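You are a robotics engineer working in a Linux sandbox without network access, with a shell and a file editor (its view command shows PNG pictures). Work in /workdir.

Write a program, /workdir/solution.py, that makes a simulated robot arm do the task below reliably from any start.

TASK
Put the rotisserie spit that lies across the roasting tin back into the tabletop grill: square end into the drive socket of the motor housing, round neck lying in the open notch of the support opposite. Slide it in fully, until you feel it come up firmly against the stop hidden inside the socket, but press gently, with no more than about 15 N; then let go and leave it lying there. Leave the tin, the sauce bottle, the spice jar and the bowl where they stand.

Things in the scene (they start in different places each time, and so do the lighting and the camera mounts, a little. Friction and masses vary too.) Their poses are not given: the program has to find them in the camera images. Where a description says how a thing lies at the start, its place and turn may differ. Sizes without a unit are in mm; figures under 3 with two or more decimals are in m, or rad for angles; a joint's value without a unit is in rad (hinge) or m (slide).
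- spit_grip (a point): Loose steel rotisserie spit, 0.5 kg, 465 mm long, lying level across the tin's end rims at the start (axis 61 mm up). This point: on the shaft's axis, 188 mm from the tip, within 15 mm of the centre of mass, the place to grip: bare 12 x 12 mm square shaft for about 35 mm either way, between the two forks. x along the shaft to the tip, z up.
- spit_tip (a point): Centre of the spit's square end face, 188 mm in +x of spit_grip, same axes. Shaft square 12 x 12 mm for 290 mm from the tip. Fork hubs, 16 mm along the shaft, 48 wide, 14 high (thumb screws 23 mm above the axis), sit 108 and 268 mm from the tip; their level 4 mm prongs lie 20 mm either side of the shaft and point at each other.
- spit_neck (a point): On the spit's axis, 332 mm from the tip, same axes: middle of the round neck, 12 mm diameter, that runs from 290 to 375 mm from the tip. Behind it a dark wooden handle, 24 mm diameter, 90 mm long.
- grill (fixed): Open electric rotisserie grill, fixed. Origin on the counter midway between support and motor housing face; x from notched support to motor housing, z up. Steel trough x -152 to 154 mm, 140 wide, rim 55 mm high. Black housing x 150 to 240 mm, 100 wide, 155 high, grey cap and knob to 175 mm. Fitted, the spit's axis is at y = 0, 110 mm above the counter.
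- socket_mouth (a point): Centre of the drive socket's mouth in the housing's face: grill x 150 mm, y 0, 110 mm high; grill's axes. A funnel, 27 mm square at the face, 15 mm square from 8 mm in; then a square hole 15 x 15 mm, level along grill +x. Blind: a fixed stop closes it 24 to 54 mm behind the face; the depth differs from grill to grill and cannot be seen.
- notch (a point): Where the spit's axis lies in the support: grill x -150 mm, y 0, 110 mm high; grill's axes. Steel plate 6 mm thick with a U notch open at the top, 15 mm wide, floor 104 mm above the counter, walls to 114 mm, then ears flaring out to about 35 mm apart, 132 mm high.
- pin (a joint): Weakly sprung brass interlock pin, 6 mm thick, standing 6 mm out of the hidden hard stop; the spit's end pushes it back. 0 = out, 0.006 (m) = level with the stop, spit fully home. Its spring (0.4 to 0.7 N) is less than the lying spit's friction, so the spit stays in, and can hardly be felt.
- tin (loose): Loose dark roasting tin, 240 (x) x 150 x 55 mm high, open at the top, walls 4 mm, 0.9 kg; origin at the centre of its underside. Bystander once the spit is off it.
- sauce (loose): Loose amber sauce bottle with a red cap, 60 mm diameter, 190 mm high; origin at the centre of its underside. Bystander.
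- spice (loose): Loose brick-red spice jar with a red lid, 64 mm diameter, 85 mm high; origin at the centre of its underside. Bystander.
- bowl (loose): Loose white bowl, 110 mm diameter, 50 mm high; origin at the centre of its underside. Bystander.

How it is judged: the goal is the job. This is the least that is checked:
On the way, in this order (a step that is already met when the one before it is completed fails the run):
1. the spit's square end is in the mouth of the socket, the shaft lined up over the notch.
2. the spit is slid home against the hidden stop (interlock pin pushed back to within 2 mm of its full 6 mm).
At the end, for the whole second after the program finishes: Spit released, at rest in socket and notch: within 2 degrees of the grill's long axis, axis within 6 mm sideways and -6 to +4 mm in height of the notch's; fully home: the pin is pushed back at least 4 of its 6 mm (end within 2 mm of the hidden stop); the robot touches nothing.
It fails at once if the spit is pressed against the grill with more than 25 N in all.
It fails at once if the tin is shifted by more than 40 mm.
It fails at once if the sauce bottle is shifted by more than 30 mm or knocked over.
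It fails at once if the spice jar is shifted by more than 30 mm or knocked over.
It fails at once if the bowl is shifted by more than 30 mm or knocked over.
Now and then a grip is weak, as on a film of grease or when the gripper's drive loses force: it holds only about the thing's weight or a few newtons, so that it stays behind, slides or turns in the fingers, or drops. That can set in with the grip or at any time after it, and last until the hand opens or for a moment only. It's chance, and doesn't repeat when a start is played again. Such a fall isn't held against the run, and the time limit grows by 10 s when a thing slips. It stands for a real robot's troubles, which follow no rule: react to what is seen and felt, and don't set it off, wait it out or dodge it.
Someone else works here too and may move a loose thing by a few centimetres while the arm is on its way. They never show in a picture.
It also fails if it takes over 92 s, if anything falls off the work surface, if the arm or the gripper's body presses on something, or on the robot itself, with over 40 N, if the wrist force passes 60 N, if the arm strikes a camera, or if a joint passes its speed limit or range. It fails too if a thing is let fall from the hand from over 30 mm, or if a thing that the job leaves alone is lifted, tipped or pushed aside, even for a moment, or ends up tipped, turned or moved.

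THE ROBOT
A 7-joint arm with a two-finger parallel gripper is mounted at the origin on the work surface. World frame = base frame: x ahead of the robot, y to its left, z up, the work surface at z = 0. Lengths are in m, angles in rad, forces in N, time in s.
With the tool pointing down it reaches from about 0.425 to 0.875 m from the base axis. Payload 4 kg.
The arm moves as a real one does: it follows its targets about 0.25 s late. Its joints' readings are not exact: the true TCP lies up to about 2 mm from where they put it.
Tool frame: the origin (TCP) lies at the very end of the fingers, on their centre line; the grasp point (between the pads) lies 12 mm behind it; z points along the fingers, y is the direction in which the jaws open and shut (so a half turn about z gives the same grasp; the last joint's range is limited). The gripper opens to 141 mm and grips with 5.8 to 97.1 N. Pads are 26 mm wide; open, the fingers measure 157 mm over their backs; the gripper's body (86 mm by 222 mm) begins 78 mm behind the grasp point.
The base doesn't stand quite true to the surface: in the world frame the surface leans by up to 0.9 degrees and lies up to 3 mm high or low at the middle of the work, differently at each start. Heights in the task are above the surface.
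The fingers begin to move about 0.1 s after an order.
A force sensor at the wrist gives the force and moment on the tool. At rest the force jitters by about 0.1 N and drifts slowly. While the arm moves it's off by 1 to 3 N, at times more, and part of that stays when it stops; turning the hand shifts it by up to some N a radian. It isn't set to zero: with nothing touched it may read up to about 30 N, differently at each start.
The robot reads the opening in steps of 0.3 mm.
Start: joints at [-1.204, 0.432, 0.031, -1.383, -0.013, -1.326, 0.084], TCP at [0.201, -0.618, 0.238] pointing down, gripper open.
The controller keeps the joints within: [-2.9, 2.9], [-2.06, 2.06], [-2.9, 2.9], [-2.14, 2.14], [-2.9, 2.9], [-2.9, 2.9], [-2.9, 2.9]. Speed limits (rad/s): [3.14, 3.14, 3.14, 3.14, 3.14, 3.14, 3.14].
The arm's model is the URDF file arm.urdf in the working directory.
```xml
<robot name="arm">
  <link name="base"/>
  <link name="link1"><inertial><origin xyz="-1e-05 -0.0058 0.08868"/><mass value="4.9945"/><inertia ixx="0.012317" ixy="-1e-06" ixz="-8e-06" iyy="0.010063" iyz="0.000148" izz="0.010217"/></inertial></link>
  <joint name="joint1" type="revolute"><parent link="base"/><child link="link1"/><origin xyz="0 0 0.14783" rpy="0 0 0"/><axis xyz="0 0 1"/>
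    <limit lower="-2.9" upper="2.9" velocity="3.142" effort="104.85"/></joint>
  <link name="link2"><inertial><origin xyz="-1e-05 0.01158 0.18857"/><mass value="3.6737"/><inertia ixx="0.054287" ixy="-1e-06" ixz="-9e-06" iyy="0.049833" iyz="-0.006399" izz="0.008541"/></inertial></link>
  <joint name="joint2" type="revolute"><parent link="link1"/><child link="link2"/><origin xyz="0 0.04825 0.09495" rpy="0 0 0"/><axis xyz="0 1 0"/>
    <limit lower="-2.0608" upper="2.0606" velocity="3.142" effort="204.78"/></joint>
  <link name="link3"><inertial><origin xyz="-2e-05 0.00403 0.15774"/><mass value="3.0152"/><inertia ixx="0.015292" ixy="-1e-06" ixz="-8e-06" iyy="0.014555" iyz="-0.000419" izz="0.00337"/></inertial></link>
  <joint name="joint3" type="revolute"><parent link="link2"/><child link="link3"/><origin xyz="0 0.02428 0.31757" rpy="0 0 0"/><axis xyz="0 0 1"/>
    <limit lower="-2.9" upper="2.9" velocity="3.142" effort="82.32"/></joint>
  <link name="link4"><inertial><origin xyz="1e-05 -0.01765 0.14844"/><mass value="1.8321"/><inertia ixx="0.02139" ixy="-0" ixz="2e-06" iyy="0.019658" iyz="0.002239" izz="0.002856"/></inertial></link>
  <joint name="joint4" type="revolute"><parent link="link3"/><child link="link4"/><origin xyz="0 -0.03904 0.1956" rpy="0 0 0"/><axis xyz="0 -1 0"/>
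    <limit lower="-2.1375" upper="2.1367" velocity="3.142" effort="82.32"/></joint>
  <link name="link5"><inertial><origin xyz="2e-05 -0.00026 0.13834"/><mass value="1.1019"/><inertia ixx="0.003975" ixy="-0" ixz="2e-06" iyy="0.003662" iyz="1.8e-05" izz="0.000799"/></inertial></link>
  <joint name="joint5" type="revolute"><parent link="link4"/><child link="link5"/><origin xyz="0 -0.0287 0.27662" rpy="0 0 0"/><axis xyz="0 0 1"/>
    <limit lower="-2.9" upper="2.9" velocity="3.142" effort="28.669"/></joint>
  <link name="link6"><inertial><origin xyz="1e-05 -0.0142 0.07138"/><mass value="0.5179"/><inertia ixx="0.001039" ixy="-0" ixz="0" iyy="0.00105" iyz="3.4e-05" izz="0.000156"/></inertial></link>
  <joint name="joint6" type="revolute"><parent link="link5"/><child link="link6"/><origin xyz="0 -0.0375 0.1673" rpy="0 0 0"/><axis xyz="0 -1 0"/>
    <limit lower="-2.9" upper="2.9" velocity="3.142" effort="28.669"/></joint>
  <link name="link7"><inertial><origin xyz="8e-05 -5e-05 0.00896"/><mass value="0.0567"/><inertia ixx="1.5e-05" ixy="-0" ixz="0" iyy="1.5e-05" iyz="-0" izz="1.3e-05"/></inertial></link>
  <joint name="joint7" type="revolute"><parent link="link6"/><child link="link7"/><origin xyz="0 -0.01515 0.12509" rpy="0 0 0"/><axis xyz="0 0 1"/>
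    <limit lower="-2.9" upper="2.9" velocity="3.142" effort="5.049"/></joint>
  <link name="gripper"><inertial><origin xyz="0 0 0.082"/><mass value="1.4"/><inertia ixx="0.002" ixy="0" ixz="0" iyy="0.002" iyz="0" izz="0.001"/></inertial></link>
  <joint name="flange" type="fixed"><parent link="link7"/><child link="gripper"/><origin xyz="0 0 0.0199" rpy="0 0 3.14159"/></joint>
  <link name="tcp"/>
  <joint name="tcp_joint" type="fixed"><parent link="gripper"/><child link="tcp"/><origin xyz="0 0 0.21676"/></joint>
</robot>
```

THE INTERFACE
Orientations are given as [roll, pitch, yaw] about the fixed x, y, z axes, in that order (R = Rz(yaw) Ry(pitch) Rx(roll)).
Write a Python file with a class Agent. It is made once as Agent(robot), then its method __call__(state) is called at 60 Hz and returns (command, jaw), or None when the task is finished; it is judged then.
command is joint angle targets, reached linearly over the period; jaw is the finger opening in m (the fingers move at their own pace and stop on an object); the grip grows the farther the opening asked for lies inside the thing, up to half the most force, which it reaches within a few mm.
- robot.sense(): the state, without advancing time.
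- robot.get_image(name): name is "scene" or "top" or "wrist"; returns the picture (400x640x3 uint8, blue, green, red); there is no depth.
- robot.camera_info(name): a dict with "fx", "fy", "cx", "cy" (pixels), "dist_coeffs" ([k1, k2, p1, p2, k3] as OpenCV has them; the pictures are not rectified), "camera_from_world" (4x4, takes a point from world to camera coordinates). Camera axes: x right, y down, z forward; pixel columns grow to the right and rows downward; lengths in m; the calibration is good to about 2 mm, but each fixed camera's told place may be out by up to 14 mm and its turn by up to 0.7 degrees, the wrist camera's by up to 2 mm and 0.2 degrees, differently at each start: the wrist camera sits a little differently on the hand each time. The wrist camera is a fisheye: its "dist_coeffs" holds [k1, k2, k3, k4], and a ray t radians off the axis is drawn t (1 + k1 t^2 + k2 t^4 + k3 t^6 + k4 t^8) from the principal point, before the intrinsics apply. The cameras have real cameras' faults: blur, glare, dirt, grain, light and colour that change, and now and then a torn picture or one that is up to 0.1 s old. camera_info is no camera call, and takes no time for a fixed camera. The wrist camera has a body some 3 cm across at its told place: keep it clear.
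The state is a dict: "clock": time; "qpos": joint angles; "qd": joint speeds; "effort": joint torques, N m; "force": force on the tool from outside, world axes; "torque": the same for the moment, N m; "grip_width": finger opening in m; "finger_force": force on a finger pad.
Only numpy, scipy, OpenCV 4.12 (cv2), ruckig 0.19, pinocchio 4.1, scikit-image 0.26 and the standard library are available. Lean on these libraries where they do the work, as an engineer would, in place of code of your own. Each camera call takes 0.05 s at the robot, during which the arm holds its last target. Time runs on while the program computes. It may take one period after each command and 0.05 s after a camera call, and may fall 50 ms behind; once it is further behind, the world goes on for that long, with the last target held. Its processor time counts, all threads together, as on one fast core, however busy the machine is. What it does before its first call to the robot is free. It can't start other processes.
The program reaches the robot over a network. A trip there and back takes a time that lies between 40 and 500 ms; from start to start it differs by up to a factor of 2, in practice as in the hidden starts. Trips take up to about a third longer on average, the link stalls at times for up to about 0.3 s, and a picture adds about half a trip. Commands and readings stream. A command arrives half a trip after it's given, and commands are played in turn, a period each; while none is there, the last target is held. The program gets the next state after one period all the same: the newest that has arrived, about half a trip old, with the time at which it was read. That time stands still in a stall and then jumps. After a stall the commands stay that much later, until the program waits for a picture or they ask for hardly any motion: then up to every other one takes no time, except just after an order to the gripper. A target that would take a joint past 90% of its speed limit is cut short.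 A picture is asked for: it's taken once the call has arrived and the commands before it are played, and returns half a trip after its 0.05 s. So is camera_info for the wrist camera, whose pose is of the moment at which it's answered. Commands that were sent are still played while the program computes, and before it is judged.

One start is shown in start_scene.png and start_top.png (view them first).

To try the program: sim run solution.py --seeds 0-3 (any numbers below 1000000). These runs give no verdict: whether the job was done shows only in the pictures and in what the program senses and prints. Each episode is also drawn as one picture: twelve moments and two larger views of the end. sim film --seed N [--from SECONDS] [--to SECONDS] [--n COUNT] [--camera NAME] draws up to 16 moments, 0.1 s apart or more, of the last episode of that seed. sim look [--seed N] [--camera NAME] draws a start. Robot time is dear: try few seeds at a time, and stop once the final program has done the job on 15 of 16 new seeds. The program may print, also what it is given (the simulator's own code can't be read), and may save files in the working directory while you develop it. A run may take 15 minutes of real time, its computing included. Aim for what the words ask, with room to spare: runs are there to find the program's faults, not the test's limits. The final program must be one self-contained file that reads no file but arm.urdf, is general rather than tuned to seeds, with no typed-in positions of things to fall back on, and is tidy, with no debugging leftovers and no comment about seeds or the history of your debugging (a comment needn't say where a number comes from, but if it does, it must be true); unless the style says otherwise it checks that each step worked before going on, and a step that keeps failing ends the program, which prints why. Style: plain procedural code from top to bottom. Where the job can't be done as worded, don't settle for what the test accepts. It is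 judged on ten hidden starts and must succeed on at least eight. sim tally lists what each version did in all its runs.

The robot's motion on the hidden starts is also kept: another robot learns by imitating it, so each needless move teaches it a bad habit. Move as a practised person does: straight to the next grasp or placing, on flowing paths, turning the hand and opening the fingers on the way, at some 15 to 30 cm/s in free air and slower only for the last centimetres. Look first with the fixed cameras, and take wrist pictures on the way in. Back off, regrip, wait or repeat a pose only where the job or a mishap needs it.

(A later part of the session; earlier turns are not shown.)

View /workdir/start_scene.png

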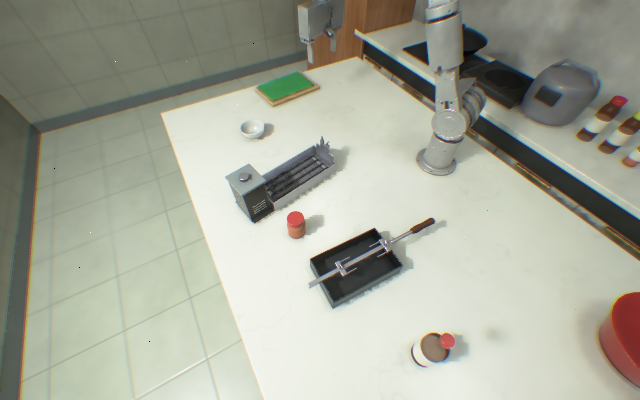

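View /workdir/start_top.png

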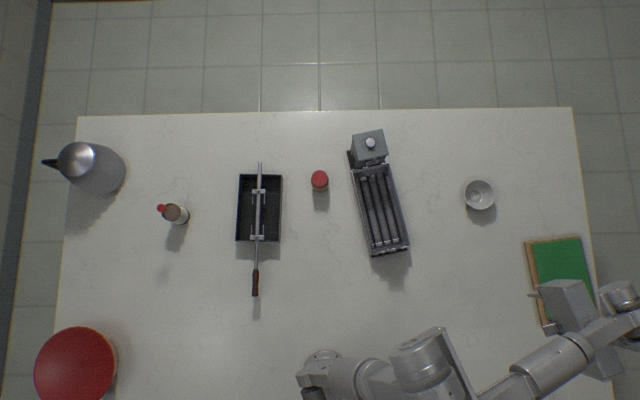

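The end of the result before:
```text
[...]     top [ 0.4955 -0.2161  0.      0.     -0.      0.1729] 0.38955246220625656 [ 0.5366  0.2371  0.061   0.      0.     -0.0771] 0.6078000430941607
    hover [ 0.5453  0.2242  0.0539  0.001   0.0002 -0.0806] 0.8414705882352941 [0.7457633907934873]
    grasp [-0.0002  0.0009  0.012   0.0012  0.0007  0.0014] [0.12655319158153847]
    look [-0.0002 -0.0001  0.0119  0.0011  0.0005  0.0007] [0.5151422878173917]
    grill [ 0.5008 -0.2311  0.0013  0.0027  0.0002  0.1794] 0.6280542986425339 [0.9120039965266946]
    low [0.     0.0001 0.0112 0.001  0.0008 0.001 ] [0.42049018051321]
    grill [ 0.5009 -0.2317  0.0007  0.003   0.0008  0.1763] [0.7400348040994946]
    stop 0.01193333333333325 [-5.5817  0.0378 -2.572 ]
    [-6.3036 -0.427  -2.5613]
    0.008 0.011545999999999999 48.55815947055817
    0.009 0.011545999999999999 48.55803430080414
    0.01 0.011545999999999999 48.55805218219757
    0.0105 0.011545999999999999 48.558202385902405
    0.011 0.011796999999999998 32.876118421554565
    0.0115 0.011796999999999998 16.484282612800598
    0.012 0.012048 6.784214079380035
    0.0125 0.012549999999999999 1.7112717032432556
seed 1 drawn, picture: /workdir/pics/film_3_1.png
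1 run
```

```bash
cd /workdir; cat > dev/lib.py <<'E'
import sys,pickle,time,glob
exec(open('/workdir/solution.py').read())
np.set_printoptions(precision=4,suppress=True,linewidth=170)
_s=open('/workdir/dev/v.py').read();exec(_s[_s.index('def draw'):])
def load(n): return pickle.load(open(glob.glob(f'/workdir/data/run_*{n}.pkl')[0],'rb'))
def views(R):
    out=[]
    for n,im,st in R['pics']:
        i=R['info'][n]
        if n=='wrist':
            h=hand_at(st['qpos']);v=make_view(im,rectifier(i,True),h@R['mount'],h@FLIP,st['grip_width']);v.hand=h
        else: v=make_view(im,rectifier(i,False),inv(i['camera_from_world']))
        v.name=n;v.clock=st['clock'];out.append(v)
    return out
def table(R,t0,t1,k=6):
    for st,c in R['log'][::k]:
        if c is not None and t0<=st['clock']<=t1:
            H=hand_at(c[0]);Y=pose(rpy=(0,0,six(H)[5]))[:3,:3];A=hand_at(st['qpos'])
            print('%6.2f'%st['clock'],(H[:3,3]@Y*1e3).round(1),((A[:3,3]-H[:3,3])@Y*1e3).round(1),(st['force']@Y).round(1),(st['torque']@Y).round(3),'%.1f %.1f %.1f'%(c[1]*1e3,st['grip_width']*1e3,st['finger_force']))
E
python -c "
exec(open('dev/lib.py').read())
R=load(3669);table(R,5,30,9);print([(p[0],p[2]['clock']) for p in R['pics']])
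tile([p[1] for p in R['pics'][1:]],1280)"
```

View /workdir/m.png

View /workdir/pics/film_3_1.png

```text
  5.38 [516.8 277.7 155.9] [-0.4 -0.3  0.2] [ 2.4  1.8 -1.4] [ 0.039 -0.002  0.028] 60.0 60.0 0.0
  5.54 [517.6 276.7 149.8] [-1.5  0.9  6.2] [ 2.6  1.9 -1.4] [0.034 0.005 0.04 ] 60.0 60.0 0.0
  5.68 [520.6 273.1 128.3] [-4.7  5.1 27.6] [ 2.4  1.7 -1.5] [ 0.03  -0.01   0.034] 60.0 60.0 0.0
  5.84 [524.1 269.  101.6] [-6.  11.4 51.7] [ 2.7  2.2 -0.4] [0.087 0.01  0.032] 60.0 60.0 0.0
  5.99 [525.4 267.5  82. ] [-5.  10.6 56.5] [ 1.6  1.4 -1.1] [0.041 0.008 0.046] 60.0 60.0 0.0
  6.13 [525.5 267.4  66.7] [-3.5  5.5 50.1] [ 2.9  2.1 -2. ] [0.019 0.002 0.038] 60.0 60.0 0.0
  6.28 [525.5 267.4  52.3] [-1.3  2.1 43.1] [ 2.6  1.7 -2.1] [0.026 0.    0.038] 60.0 60.0 0.0
  6.44 [525.5 267.4  43.5] [-0.2  0.7 33.3] [ 2.9  2.  -1.8] [ 0.035 -0.008  0.041] 60.0 60.0 0.0
  6.59 [525.5 267.4  41.9] [-0.1  0.4 19.6] [ 2.3  1.8 -2.1] [0.043 0.011 0.037] 60.0 60.0 0.0
  6.74 [525.5 267.4  41.9] [-0.1  0.2  8.5] [ 2.5  1.4 -1.7] [0.039 0.001 0.035] 60.0 60.0 0.0
  6.89 [525.5 267.4  41.9] [-0.   0.1  3. ] [ 2.5  1.6 -1.9] [0.034 0.003 0.048] 60.0 60.0 0.0
  7.04 [525.5 267.4  41.9] [0.1 0.1 1.1] [ 2.6  1.9 -1.7] [0.032 0.01  0.04 ] 4.0 60.0 0.0
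  7.19 [525.5 267.4  41.9] [0.1 0.1 0.4] [ 2.2  1.8 -1.6] [ 0.037 -0.005  0.044] 4.0 60.0 0.0
  7.33 [525.5 267.4  41.9] [0.  0.1 0.2] [ 2.5  1.8 -1.7] [ 0.036 -0.003  0.039] 4.0 54.2 0.0
  7.49 [525.5 267.4  41.9] [0.  0.1 0.1] [ 2.5  1.7 -1.7] [ 0.033 -0.007  0.038] 4.0 32.9 0.0
  7.64 [525.5 267.4  41.9] [ 0.2 -0.6 -0. ] [ 2.4 -1.7 -0.2] [0.341 0.066 0.032] 4.0 11.8 9.4
  7.79 [525.5 267.4  41.9] [ 0.4 -0.6 -0. ] [ 2.7  1.5 -1.9] [ 0.004 -0.039  0.02 ] 4.0 11.5 48.5
  7.94 [525.5 267.4  41.9] [ 0.4 -0.6 -0. ] [ 2.9  1.6 -1.8] [-0.002 -0.048  0.018] 4.0 11.5 48.5
  8.07 [525.5 267.4  41.9] [ 0.4 -0.6 -0. ] [ 2.9  1.6 -1.8] [-0.011 -0.041  0.03 ] 4.0 11.5 48.5
  8.48 [525.5 267.4  41.9] [ 0.4 -0.6 -0. ] [ 2.9  1.5 -1.9] [-0.004 -0.033  0.021] 4.0 11.5 48.5
  8.63 [525.5 267.4  42.6] [ 0.4 -0.6 -0.7] [ 2.7  1.6 -1.7] [ 0.002 -0.041  0.022] 4.0 11.5 48.5
  8.78 [525.5 267.4  49.1] [ 0.4 -0.6 -7.2] [ 2.7  1.5 -2. ] [-0.002 -0.033  0.023] 4.0 11.5 48.5
  8.93 [525.5 267.4  62.8] [  0.4  -0.6 -20.9] [ 2.9  1.3 -1.7] [-0.043 -0.079  0.035] 4.0 11.5 48.5
  9.08 [525.5 267.4  76.5] [ -1.2  -1.3 -34.2] [ 2.2  1.2 -9.2] [ 0.044 -0.373  0.03 ] 4.0 11.5 48.6
  9.23 [525.5 267.4  83.2] [ -4.   -2.8 -31. ] [ 2.1  1.7 -7.6] [0.013 0.086 0.044] 4.0 11.5 48.6
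  9.38 [525.5 267.4  83.9] [ -0.7  -0.  -16.7] [ 1.6  2.1 -6.8] [0.11  0.011 0.045] 4.0 11.5 48.6
  9.52 [525.5 267.4  83.9] [ 0.6  0.4 -7.3] [ 2.4  1.9 -6.4] [ 0.037 -0.001  0.042] 4.0 11.5 48.6
  9.68 [525.5 267.4  83.9] [-0.4 -0.1 -2.3] [ 2.5  1.8 -6.9] [0.042 0.008 0.032] 4.0 11.5 48.6
  9.82 [525.5 267.4  83.9] [-1.  -0.4 -1. ] [ 2.3  1.9 -7.1] [ 0.05  -0.007  0.049] 4.0 11.5 48.6
  9.97 [525.5 267.4  83.9] [-0.5 -0.1 -0.4] [ 2.3  1.9 -7.2] [0.033 0.002 0.034] 4.0 11.5 48.6
 10.13 [525.5 267.4  83.9] [-0.4 -0.  -0.2] [ 2.2  1.7 -7.1] [0.044 0.004 0.037] 4.0 11.5 48.6
 10.28 [525.5 267.4  83.9] [-0.3  0.  -0.1] [ 2.5  1.7 -7.3] [0.026 0.005 0.041] 4.0 11.5 48.6
 10.43 [525.5 267.4  87.3] [-0.3  0.  -3.4] [ 2.4  1.8 -7.1] [ 0.029 -0.004  0.037] 4.0 11.5 48.6
 10.58 [525.5 267.4 108.4] [ -0.3   0.  -24.5] [ 2.4  1.6 -7.2] [0.026 0.004 0.049] 4.0 11.5 48.6
 10.73 [525.5 267.1 144.2] [  0.    0.4 -58.1] [ 2.4  1.8 -8.2] [ 0.051 -0.003  0.038] 4.0 11.5 48.6
 10.88 [525.8 256.  175.2] [  0.6   8.8 -76.4] [ 2.2  1.6 -8.8] [0.044 0.015 0.026] 4.0 11.5 48.6
 11.03 [526.2 216.4 189.3] [  5.4  39.7 -64.1] [ 2.1  1.5 -6.9] [ 0.07  -0.014  0.044] 4.0 11.5 48.6
 11.18 [524.8 163.5 195.7] [ 13.5  77.4 -41.8] [ 2.   2.5 -6.1] [0.146 0.052 0.041] 4.0 11.5 48.6
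 11.33 [521.3 110.4 201.7] [ 19.7  98.9 -22.6] [ 2.4  4.  -5.5] [0.168 0.037 0.045] 4.0 11.5 48.6
 11.47 [515.5  57.5 207.8] [ 24.3 108.2 -16.1] [ 3.2  2.1 -7.2] [0.106 0.033 0.037] 4.0 11.5 48.6
 11.63 [507.6   5.  213.8] [ 26.1 107.4 -13.4] [ 1.6  1.8 -6.5] [0.064 0.142 0.034] 4.0 11.5 48.6
 11.78 [497.6 -47.1 219.9] [ 28.9 107.1 -12.6] [ 2.9  2.4 -7. ] [0.072 0.233 0.044] 4.0 11.5 48.6
 11.93 [485.4 -98.8 225.9] [ 31.6 105.6 -12.2] [ 2.6  1.6 -5.7] [0.031 0.293 0.045] 4.0 11.5 48.6
 12.08 [ 471.  -149.8  232. ] [ 33.9 104.9 -12.3] [ 2.7  2.2 -7.8] [0.053 0.36  0.053] 4.0 11.5 48.6
 12.23 [ 454.6 -200.2  238. ] [ 36.1 104.1 -12.3] [ 1.7  3.  -6. ] [0.052 0.428 0.053] 4.0 11.5 48.6
 12.38 [ 436.2 -249.6  244. ] [ 38.2 103.1 -12.4] [ 2.1  2.  -6.7] [0.048 0.501 0.053] 4.0 11.5 48.6
 12.53 [ 420.8 -286.8  248.6] [ 36.2  93.3 -11.4] [ 1.9  1.8 -4.9] [0.02  0.459 0.036] 4.0 11.5 48.6
 12.67 [ 416.  -297.8  250. ] [ 24.7  68.2 -10.2] [ 1.6  2.3 -5.5] [0.092 0.677 0.059] 4.0 11.5 48.6
 12.83 [ 415.9 -298.1  250. ] [ 6.4 25.  -2.5] [-0.2  0.7 -5.2] [-0.114  0.796 -0.005] 4.0 11.5 48.5
 12.98 [ 415.9 -298.1  250. ] [-1.   6.9  1.2] [ 1.7  1.7 -5.7] [0.03  0.674 0.044] 4.0 11.5 48.6
 13.13 [ 415.9 -298.1  250. ] [-3.4 -0.4  1.9] [ 0.8  1.9 -5.3] [-0.041  0.769  0.023] 4.0 11.5 48.6
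 13.28 [ 415.9 -298.1  250. ] [-1.8 -0.5  1. ] [ 1.5  2.7 -5.8] [0.021 0.719 0.047] 4.0 11.5 48.6
 13.43 [ 415.9 -298.1  250. ] [-0.7  0.   0.3] [ 1.2  2.5 -5.7] [0.035 0.723 0.06 ] 4.0 11.5 48.6
 13.92 [ 415.7 -298.3  249.2] [0.1 0.4 0.7] [ 1.2  2.6 -5.7] [0.021 0.732 0.049] 4.0 11.5 48.6
 14.07 [ 413.  -300.5  238.4] [ 2.5  2.3 11.5] [ 1.1  2.4 -5.6] [0.027 0.74  0.04 ] 4.0 11.5 48.6
 14.22 [ 406.8 -305.9  213.2] [ 8.3  6.6 36. ] [ 1.2  2.7 -5.4] [0.074 0.699 0.066] 4.0 11.5 48.6
 14.37 [ 399.8 -311.9  184.6] [13.   9.5 57.7] [ 0.9  2.5 -4.5] [0.047 0.632 0.055] 4.0 11.5 48.6
 14.52 [ 396.4 -316.   160.4] [12.  10.2 63.8] [ 1.1  3.2 -5.5] [0.057 0.507 0.046] 4.0 11.5 48.6
 14.67 [ 399.2 -317.   143.9] [ 4.2  7.  55.5] [ 2.2  2.1 -6.1] [0.016 0.358 0.037] 4.0 11.5 48.6
 14.82 [ 402.7 -317.   133.3] [-0.9  5.1 41.3] [ 2.9  2.5 -7.3] [0.098 0.067 0.063] 4.0 11.5 48.6
 14.97 [ 403.7 -317.   130.4] [-0.8  5.5 25. ] [ 2.1  2.5 -7.3] [0.078 0.085 0.047] 4.0 11.5 48.6
 15.12 [ 403.7 -317.   130.3] [ 2.5  2.2 13. ] [ 2.4  2.3 -7.1] [ 0.02  -0.031  0.054] 4.0 11.5 48.6
 15.27 [ 403.7 -317.   130.3] [ 2.7 -0.5  5.3] [ 2.7  2.8 -7.4] [ 0.03  -0.038  0.061] 4.0 11.5 48.6
 15.41 [ 403.7 -317.   130.3] [ 0.1 -1.4  2.1] [ 2.8  2.3 -7.1] [ 0.055 -0.015  0.042] 4.0 11.5 48.6
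 15.53 [ 403.7 -317.   130.3] [-2.4 -2.1  1. ] [ 1.9  1.6 -7.3] [-0.078  0.076  0.044] 4.0 11.5 48.6
 15.72 [ 403.7 -317.   130.3] [-1.  -1.   0.4] [ 2.7  2.4 -7.3] [ 0.04  -0.016  0.052] 4.0 11.5 48.6
 16.12 [ 403.7 -317.   130.3] [-0.1 -0.   0. ] [ 2.3  2.4 -7.2] [ 0.04  -0.021  0.049] 4.0 11.5 48.6
 16.27 [ 403.7 -317.   130.1] [-0.1 -0.   0.2] [ 2.2  2.4 -7.1] [ 0.045 -0.02   0.05 ] 4.0 11.5 48.6
 16.42 [ 403.7 -317.   128.6] [-0.  -0.   1.7] [ 2.5  2.5 -7.2] [ 0.05  -0.013  0.044] 4.0 11.5 48.6
 16.57 [ 403.7 -317.   125.8] [-0.  -0.1  4.4] [ 2.2  2.4 -7. ] [ 0.042 -0.019  0.051] 4.0 11.5 48.6
 16.71 [ 403.7 -317.   122.8] [-0.  -0.1  6.6] [ 2.4  2.4 -7.1] [ 0.042 -0.023  0.05 ] 4.0 11.5 48.6
 16.87 [ 403.7 -317.   119.8] [-0.  -0.   7.4] [ 2.6  2.3 -7.1] [ 0.049 -0.024  0.043] 4.0 11.5 48.6
 17.02 [ 403.7 -317.   116.8] [-0.   0.   7.8] [ 2.6  2.4 -7. ] [ 0.049 -0.029  0.043] 4.0 11.5 48.6
 17.17 [ 403.7 -317.   113.8] [0.  0.1 7.9] [ 2.5  2.4 -7. ] [ 0.047 -0.023  0.056] 4.0 11.5 48.6
 17.32 [ 403.7 -317.   110.8] [0.  0.1 7.9] [ 2.6  2.3 -7.1] [ 0.051 -0.016  0.051] 4.0 11.5 48.6
 17.47 [ 403.7 -317.   107.8] [0.1 0.1 7.9] [ 2.7  2.4 -7. ] [ 0.04  -0.022  0.05 ] 4.0 11.5 48.6
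 17.62 [ 403.7 -317.   104.8] [-0.   0.   7.9] [ 2.5  2.6 -7.1] [ 0.036 -0.016  0.058] 4.0 11.5 48.6
 17.76 [ 403.7 -317.   102. ] [-0.  -0.   7.9] [ 2.6  2.6 -7. ] [ 0.06  -0.02   0.059] 4.0 11.5 48.6
 17.92 [ 403.7 -317.   100.5] [-0.1 -0.1  6.2] [ 2.9  2.6 -7. ] [ 0.04  -0.018  0.049] 4.0 11.5 48.6
 18.06 [ 403.7 -317.   100.3] [-0.1 -0.3  3.8] [ 2.8  2.2 -6.6] [-0.052  0.014  0.143] 4.0 11.5 48.6
 18.21 [ 403.7 -317.   100.3] [ 1.  -1.3  1.8] [ 2.3  1.2 -6.1] [-0.242  0.16   0.198] 4.0 11.5 48.6
 18.37 [ 403.7 -317.   100.3] [ 1.1 -1.4  0.9] [ 3.2 -0.1 -5.1] [-0.447  0.012  0.27 ] 4.0 11.5 48.6
 18.52 [ 403.7 -317.   100.3] [ 0.9 -1.2  0.6] [ 3.4 -0.4 -4.7] [-0.558  0.004  0.335] 4.0 11.5 48.6
 18.67 [ 403.7 -317.   100.3] [ 0.7 -1.2  0.5] [ 3.5 -0.9 -4.6] [-0.637 -0.007  0.361] 4.0 11.5 48.6
 18.82 [ 403.7 -317.   100.3] [ 0.5 -1.2  0.3] [ 3.5 -1.  -4.3] [-0.64   0.009  0.364] 4.0 11.5 48.6
 18.97 [ 403.7 -317.   100.3] [ 0.3 -1.2  0.2] [ 3.9 -1.  -4.2] [-0.642 -0.013  0.365] 4.0 11.5 48.6
 19.12 [ 403.7 -317.   100.3] [-0.1 -1.2  0.2] [ 3.7 -0.9 -4.5] [-0.66  -0.038  0.369] 4.0 11.5 48.6
 19.27 [ 403.7 -317.   100.3] [-0.5 -1.1  0.1] [ 3.3 -1.6 -4.4] [-0.75   0.053  0.401] 4.0 11.5 48.6
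 19.42 [ 403.7 -317.   100.3] [-0.5 -0.9  0.1] [ 3.1 -2.1 -4.3] [-0.899  0.176  0.486] 4.0 11.5 48.7
 19.56 [ 403.7 -317.   100.3] [-0.5 -0.9  0.1] [ 3.4 -2.6 -4.1] [-0.986  0.088  0.518] 4.0 11.5 48.7
 19.71 [ 403.7 -317.   100.3] [-0.5 -0.9  0.1] [ 3.6 -2.8 -4. ] [-1.05   0.051  0.534] 4.0 11.5 48.7
 19.86 [ 403.7 -317.   100.3] [-0.5 -0.9  0.1] [ 3.7 -2.8 -3.9] [-1.045  0.057  0.54 ] 4.0 11.5 48.7
 20.02 [ 403.7 -317.   100.3] [-0.5 -0.9  0.1] [ 3.6 -2.7 -3.9] [-1.055  0.051  0.543] 4.0 11.5 48.7
 20.17 [ 403.7 -317.   100.3] [-0.5 -0.9  0.1] [ 3.5 -2.7 -4.2] [-1.044  0.069  0.552] 4.0 11.5 48.7
 20.32 [ 403.7 -317.   100.3] [-0.5 -0.9  0.1] [ 3.6 -2.7 -4. ] [-1.041  0.054  0.546] 4.0 11.5 48.7
 20.47 [ 404.3 -317.   100.3] [-1.1 -0.9  0.1] [ 3.5 -2.8 -4. ] [-1.053  0.052  0.547] 4.0 11.5 48.7
 20.62 [ 404.9 -317.   100.3] [-1.7 -0.9  0.1] [ 3.5 -2.8 -3.9] [-1.042  0.052  0.542] 4.0 11.5 48.7
 20.76 [ 405.5 -317.   100.3] [-2.3 -0.9 -0. ] [ 3.8 -3.  -3.6] [-1.074  0.019  0.56 ] 4.0 11.5 48.7
 20.92 [ 406.1 -317.   100.3] [-2.9 -0.8 -0.3] [ 3.8 -3.2 -3.1] [-1.122  0.058  0.578] 4.0 11.5 48.7
 21.06 [ 406.7 -317.   100.3] [-3.6 -0.8 -0.6] [ 4.2 -3.4 -2.3] [-1.191  0.065  0.624] 4.0 11.5 48.7
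 21.22 [ 407.3 -317.   100.3] [-4.3 -0.8 -0.8] [ 4.4 -3.6 -2. ] [-1.218  0.083  0.64 ] 4.0 11.5 48.7
 21.37 [ 407.9 -317.   100.3] [-4.9 -1.  -0.9] [ 4.4 -3.2 -2.2] [-1.14   0.115  0.595] 4.0 11.5 48.7
 21.52 [ 408.5 -317.   100.3] [-5.5 -1.1 -0.9] [ 3.8 -2.9 -2.1] [-1.084  0.167  0.565] 4.0 11.5 48.7
 21.67 [ 409.1 -317.   100.3] [-6.1 -1.2 -1. ] [ 3.2 -2.9 -2. ] [-1.089  0.32   0.589] 4.0 11.5 48.7
 21.82 [ 409.7 -317.   100.3] [-6.6 -1.1 -1.2] [ 2.6 -3.3 -1.8] [-1.161  0.521  0.608] 4.0 11.5 48.7
 21.97 [ 410.3 -317.   100.3] [-7.2 -1.  -1.3] [ 1.5 -3.5 -2.1] [-1.221  0.712  0.652] 4.0 11.5 48.8
 22.11 [ 410.9 -317.   100.3] [-7.6 -0.9 -1.4] [ 1.1 -3.6 -2.2] [-1.251  0.816  0.667] 4.0 11.5 48.8
 22.25 [ 411.5 -317.   100.3] [-7.7 -0.9 -1.5] [ 1.2 -3.6 -2.1] [-1.243  0.811  0.671] 4.0 11.5 48.8
 22.42 [ 412.1 -317.   100.3] [-7.7 -0.9 -1.5] [ 1.  -3.5 -2.2] [-1.233  0.792  0.65 ] 4.0 11.5 48.8
 22.57 [ 412.7 -317.   100.3] [-7.7 -0.9 -1.5] [ 1.1 -3.3 -2.3] [-1.204  0.773  0.649] 4.0 11.5 48.7
 22.72 [ 413.3 -317.   100.3] [-7.7 -0.8 -1.6] [ 0.9 -3.4 -2.4] [-1.183  0.754  0.645] 4.0 11.5 48.7
 22.86 [ 413.9 -317.   100.3] [-7.7 -0.8 -1.6] [ 1.3 -3.  -2.2] [-1.154  0.737  0.622] 4.0 11.5 48.7
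 23.02 [ 414.5 -317.   100.3] [-7.7 -0.7 -1.6] [ 1.4 -2.7 -2.7] [-1.103  0.678  0.605] 4.0 11.5 48.7
 23.17 [ 415.1 -317.   100.3] [-7.3 -0.1 -1.8] [ 2.3 -1.3 -4.1] [-0.729  0.338  0.517] 4.0 11.5 48.7
 23.32 [ 415.7 -317.   100.3] [-5.3  0.1 -1.3] [ 1.8 -1.3 -4.9] [-0.748  0.324  0.447] 4.0 11.5 48.6
 23.47 [ 416.3 -317.   100.3] [-3.2  0.4 -0.7] [ 2. -1. -5.] [-0.66   0.295  0.417] 4.0 11.5 48.6
 23.62 [ 416.9 -317.   100.3] [-2.3  0.5 -0.4] [ 2.  -0.6 -5.2] [-0.596  0.292  0.392] 4.0 11.5 48.6
 23.77 [ 417.5 -317.   100.3] [-1.8  0.5 -0.2] [ 2.2 -0.3 -5.4] [-0.537  0.273  0.354] 4.0 11.5 48.6
 23.92 [ 418.1 -317.   100.3] [-1.3  0.6 -0.2] [ 1.9 -0.7 -5.5] [-0.599  0.296  0.337] 4.0 11.5 48.6
 24.07 [ 418.7 -317.   100.3] [-1.3  0.4 -0.1] [ 1.9 -0.3 -5.6] [-0.555  0.33   0.288] 4.0 11.5 48.6
 24.22 [ 419.3 -317.   100.3] [-1.5  0.2 -0.1] [ 1.5 -0.  -5.7] [-0.534  0.356  0.267] 4.0 11.5 48.6
 24.37 [ 419.9 -317.   100.3] [-1.8  0.2 -0.2] [ 1.5 -0.4 -6. ] [-0.562  0.421  0.236] 4.0 11.5 48.6
 24.51 [ 420.5 -317.   100.3] [-2.1  0.2 -0.2] [ 1.1 -0.9 -6.2] [-0.706  0.503  0.207] 4.0 11.5 48.6
 24.66 [ 421.1 -317.   100.3] [-2.6  0.3 -0.1] [ 0.7 -1.4 -6.4] [-0.774  0.547  0.18 ] 4.0 11.5 48.6
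 24.82 [ 421.7 -317.   100.3] [-3.   0.3  0. ] [ 0.3 -1.8 -6.1] [-0.895  0.61   0.13 ] 4.0 11.5 48.6
 24.97 [ 422.3 -317.   100.3] [-3.1  0.3 -0. ] [-0.2 -2.1 -5.9] [-0.931  0.825  0.074] 4.0 11.5 48.5
 25.12 [ 422.9 -317.   100.3] [-3.2  0.2 -0.1] [-0.6 -2.2 -5.9] [-0.943  0.935  0.053] 4.0 11.5 48.5
 25.27 [ 423.5 -317.   100.3] [-3.3  0.1 -0.2] [-0.8 -2.5 -5.9] [-0.988  1.04   0.06 ] 4.0 11.5 48.5
 25.42 [ 424.1 -317.   100.3] [-3.4 -0.  -0.3] [-1.5 -2.3 -6.2] [-1.009  1.146  0.05 ] 4.0 11.5 48.5
 25.56 [ 424.7 -317.   100.3] [-3.5 -0.2 -0.4] [-1.4 -2.6 -6.5] [-1.032  1.239  0.047] 4.0 11.5 48.5
 25.72 [ 425.3 -317.   100.3] [-3.6 -0.3 -0.5] [-1.8 -2.6 -6.7] [-1.063  1.362  0.055] 4.0 11.5 48.5
 25.87 [ 425.6 -317.   100.3] [-3.5 -0.4 -0.6] [-2.  -2.7 -6.8] [-1.123  1.45   0.043] 4.0 11.5 48.5
 26.01 [ 425.6 -317.   100.3] [-3.2 -0.4 -0.6] [-2.3 -2.9 -6.8] [-1.154  1.531  0.014] 4.0 11.5 48.6
 26.17 [ 425.6 -317.   100.3] [-2.9 -0.5 -0.7] [-2.6 -3.2 -6.7] [-1.182  1.594 -0.003] 4.0 11.5 48.6
 26.32 [ 425.6 -317.   100.3] [-2.8 -0.5 -0.7] [-2.6 -3.3 -6.6] [-1.185  1.626 -0.016] 4.0 11.5 48.6
 26.46 [ 425.6 -317.   100.3] [-2.8 -0.5 -0.7] [-2.5 -3.5 -6.8] [-1.195  1.606 -0.014] 4.0 11.5 48.6
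 26.62 [ 425.6 -317.   100.3] [-2.8 -0.5 -0.7] [-2.6 -3.3 -6.8] [-1.182  1.628 -0.016] 4.0 11.5 48.6
 26.77 [ 425.6 -317.   100.3] [-2.8 -0.5 -0.7] [-2.8 -3.3 -6.6] [-1.189  1.637 -0.018] 4.0 11.5 48.6
 26.80 [ 425.6 -317.   100.3] [-2.8 -0.5 -0.7] [-2.9 -3.4 -6.6] [-1.184  1.635 -0.014] 4.0 11.5 48.6
 27.07 [ 425.6 -317.   100.3] [-2.8 -0.5 -0.7] [-2.7 -3.4 -6.5] [-1.183  1.631 -0.014] 4.0 11.5 48.6
 27.22 [ 425.5 -317.   100.3] [-2.7 -0.5 -0.7] [-2.7 -3.4 -6.7] [-1.188  1.645 -0.011] 4.0 11.5 48.6
 27.36 [ 424.6 -317.   100.3] [-1.8 -0.5 -0.7] [-2.7 -3.4 -6.6] [-1.177  1.64  -0.021] 4.0 11.5 48.6
 27.52 [ 423.2 -317.   100.3] [-0.4 -0.5 -0.7] [-2.7 -3.3 -6.6] [-1.181  1.636 -0.023] 4.0 11.5 48.6
 27.67 [ 422.  -317.   100.3] [ 0.8 -0.5 -0.7] [-2.8 -3.3 -6.5] [-1.184  1.638 -0.007] 4.0 11.5 48.6
 27.82 [ 421.6 -317.   100.3] [ 1.2 -0.5 -0.7] [-2.7 -3.3 -6.6] [-1.186  1.643 -0.016] 4.0 11.5 48.6
 27.96 [ 421.6 -317.   100.3] [ 1.2 -0.5 -0.7] [-2.3 -2.5 -6.4] [-1.031  1.549 -0.051] 8.0 11.5 48.6
 28.12 [ 421.6 -317.   100.3] [ 1.2 -0.5 -0.8] [-0.8 -2.7 -5.9] [-1.044  1.226 -0.067] 8.0 11.5 48.6
 28.26 [ 421.6 -317.   100.3] [ 1.2 -0.5 -0.8] [-0.8 -2.7 -5.9] [-1.073  1.152 -0.077] 8.0 11.5 48.6
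 28.42 [ 421.6 -317.   100.3] [ 1.2 -0.6 -0.8] [-0.4 -2.7 -5.8] [-1.069  1.139 -0.076] 8.0 11.5 48.6
 28.57 [ 421.6 -317.   100.3] [ 1.2 -0.6 -0.8] [-0.4 -3.  -6. ] [-1.074  1.126 -0.068] 8.0 11.5 48.6
 28.71 [ 421.6 -317.   100.3] [ 1.2 -0.6 -0.8] [-0.3 -2.8 -6. ] [-1.072  1.125 -0.071] 9.0 11.5 48.6
 28.87 [ 421.6 -317.   100.3] [ 1.2 -0.6 -0.8] [-0.3 -2.9 -5.9] [-1.073  1.13  -0.077] 9.0 11.5 48.6
 29.02 [ 421.6 -317.   100.3] [ 1.2 -0.6 -0.8] [-0.3 -2.9 -5.8] [-1.068  1.132 -0.079] 9.0 11.5 48.6
 29.15 [ 421.6 -317.   100.3] [ 1.2 -0.6 -0.8] [-0.3 -2.8 -5.9] [-1.068  1.14  -0.064] 9.0 11.5 48.6
 29.32 [ 421.6 -317.   100.3] [ 1.2 -0.6 -0.8] [-0.2 -2.9 -5.8] [-1.082  1.136 -0.077] 9.0 11.5 48.6
 29.47 [ 421.6 -317.   100.3] [ 1.2 -0.6 -0.8] [-0.4 -2.8 -5.9] [-1.073  1.128 -0.065] 10.0 11.5 48.6
 29.61 [ 421.6 -317.   100.3] [ 1.2 -0.6 -0.8] [-0.3 -2.9 -5.7] [-1.075  1.141 -0.079] 10.0 11.5 48.6
 29.77 [ 421.6 -317.   100.3] [ 1.2 -0.6 -0.8] [-0.4 -2.7 -5.9] [-1.075  1.134 -0.066] 10.0 11.5 48.6
 29.92 [ 421.6 -317.   100.3] [ 1.2 -0.6 -0.8] [-0.3 -2.9 -5.6] [-1.079  1.125 -0.077] 10.0 11.5 48.6
[('top', 0.3083), ('wrist', 5.1833), ('wrist', 8.4667), ('wrist', 13.6667), ('wrist', 16.0833)]
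```

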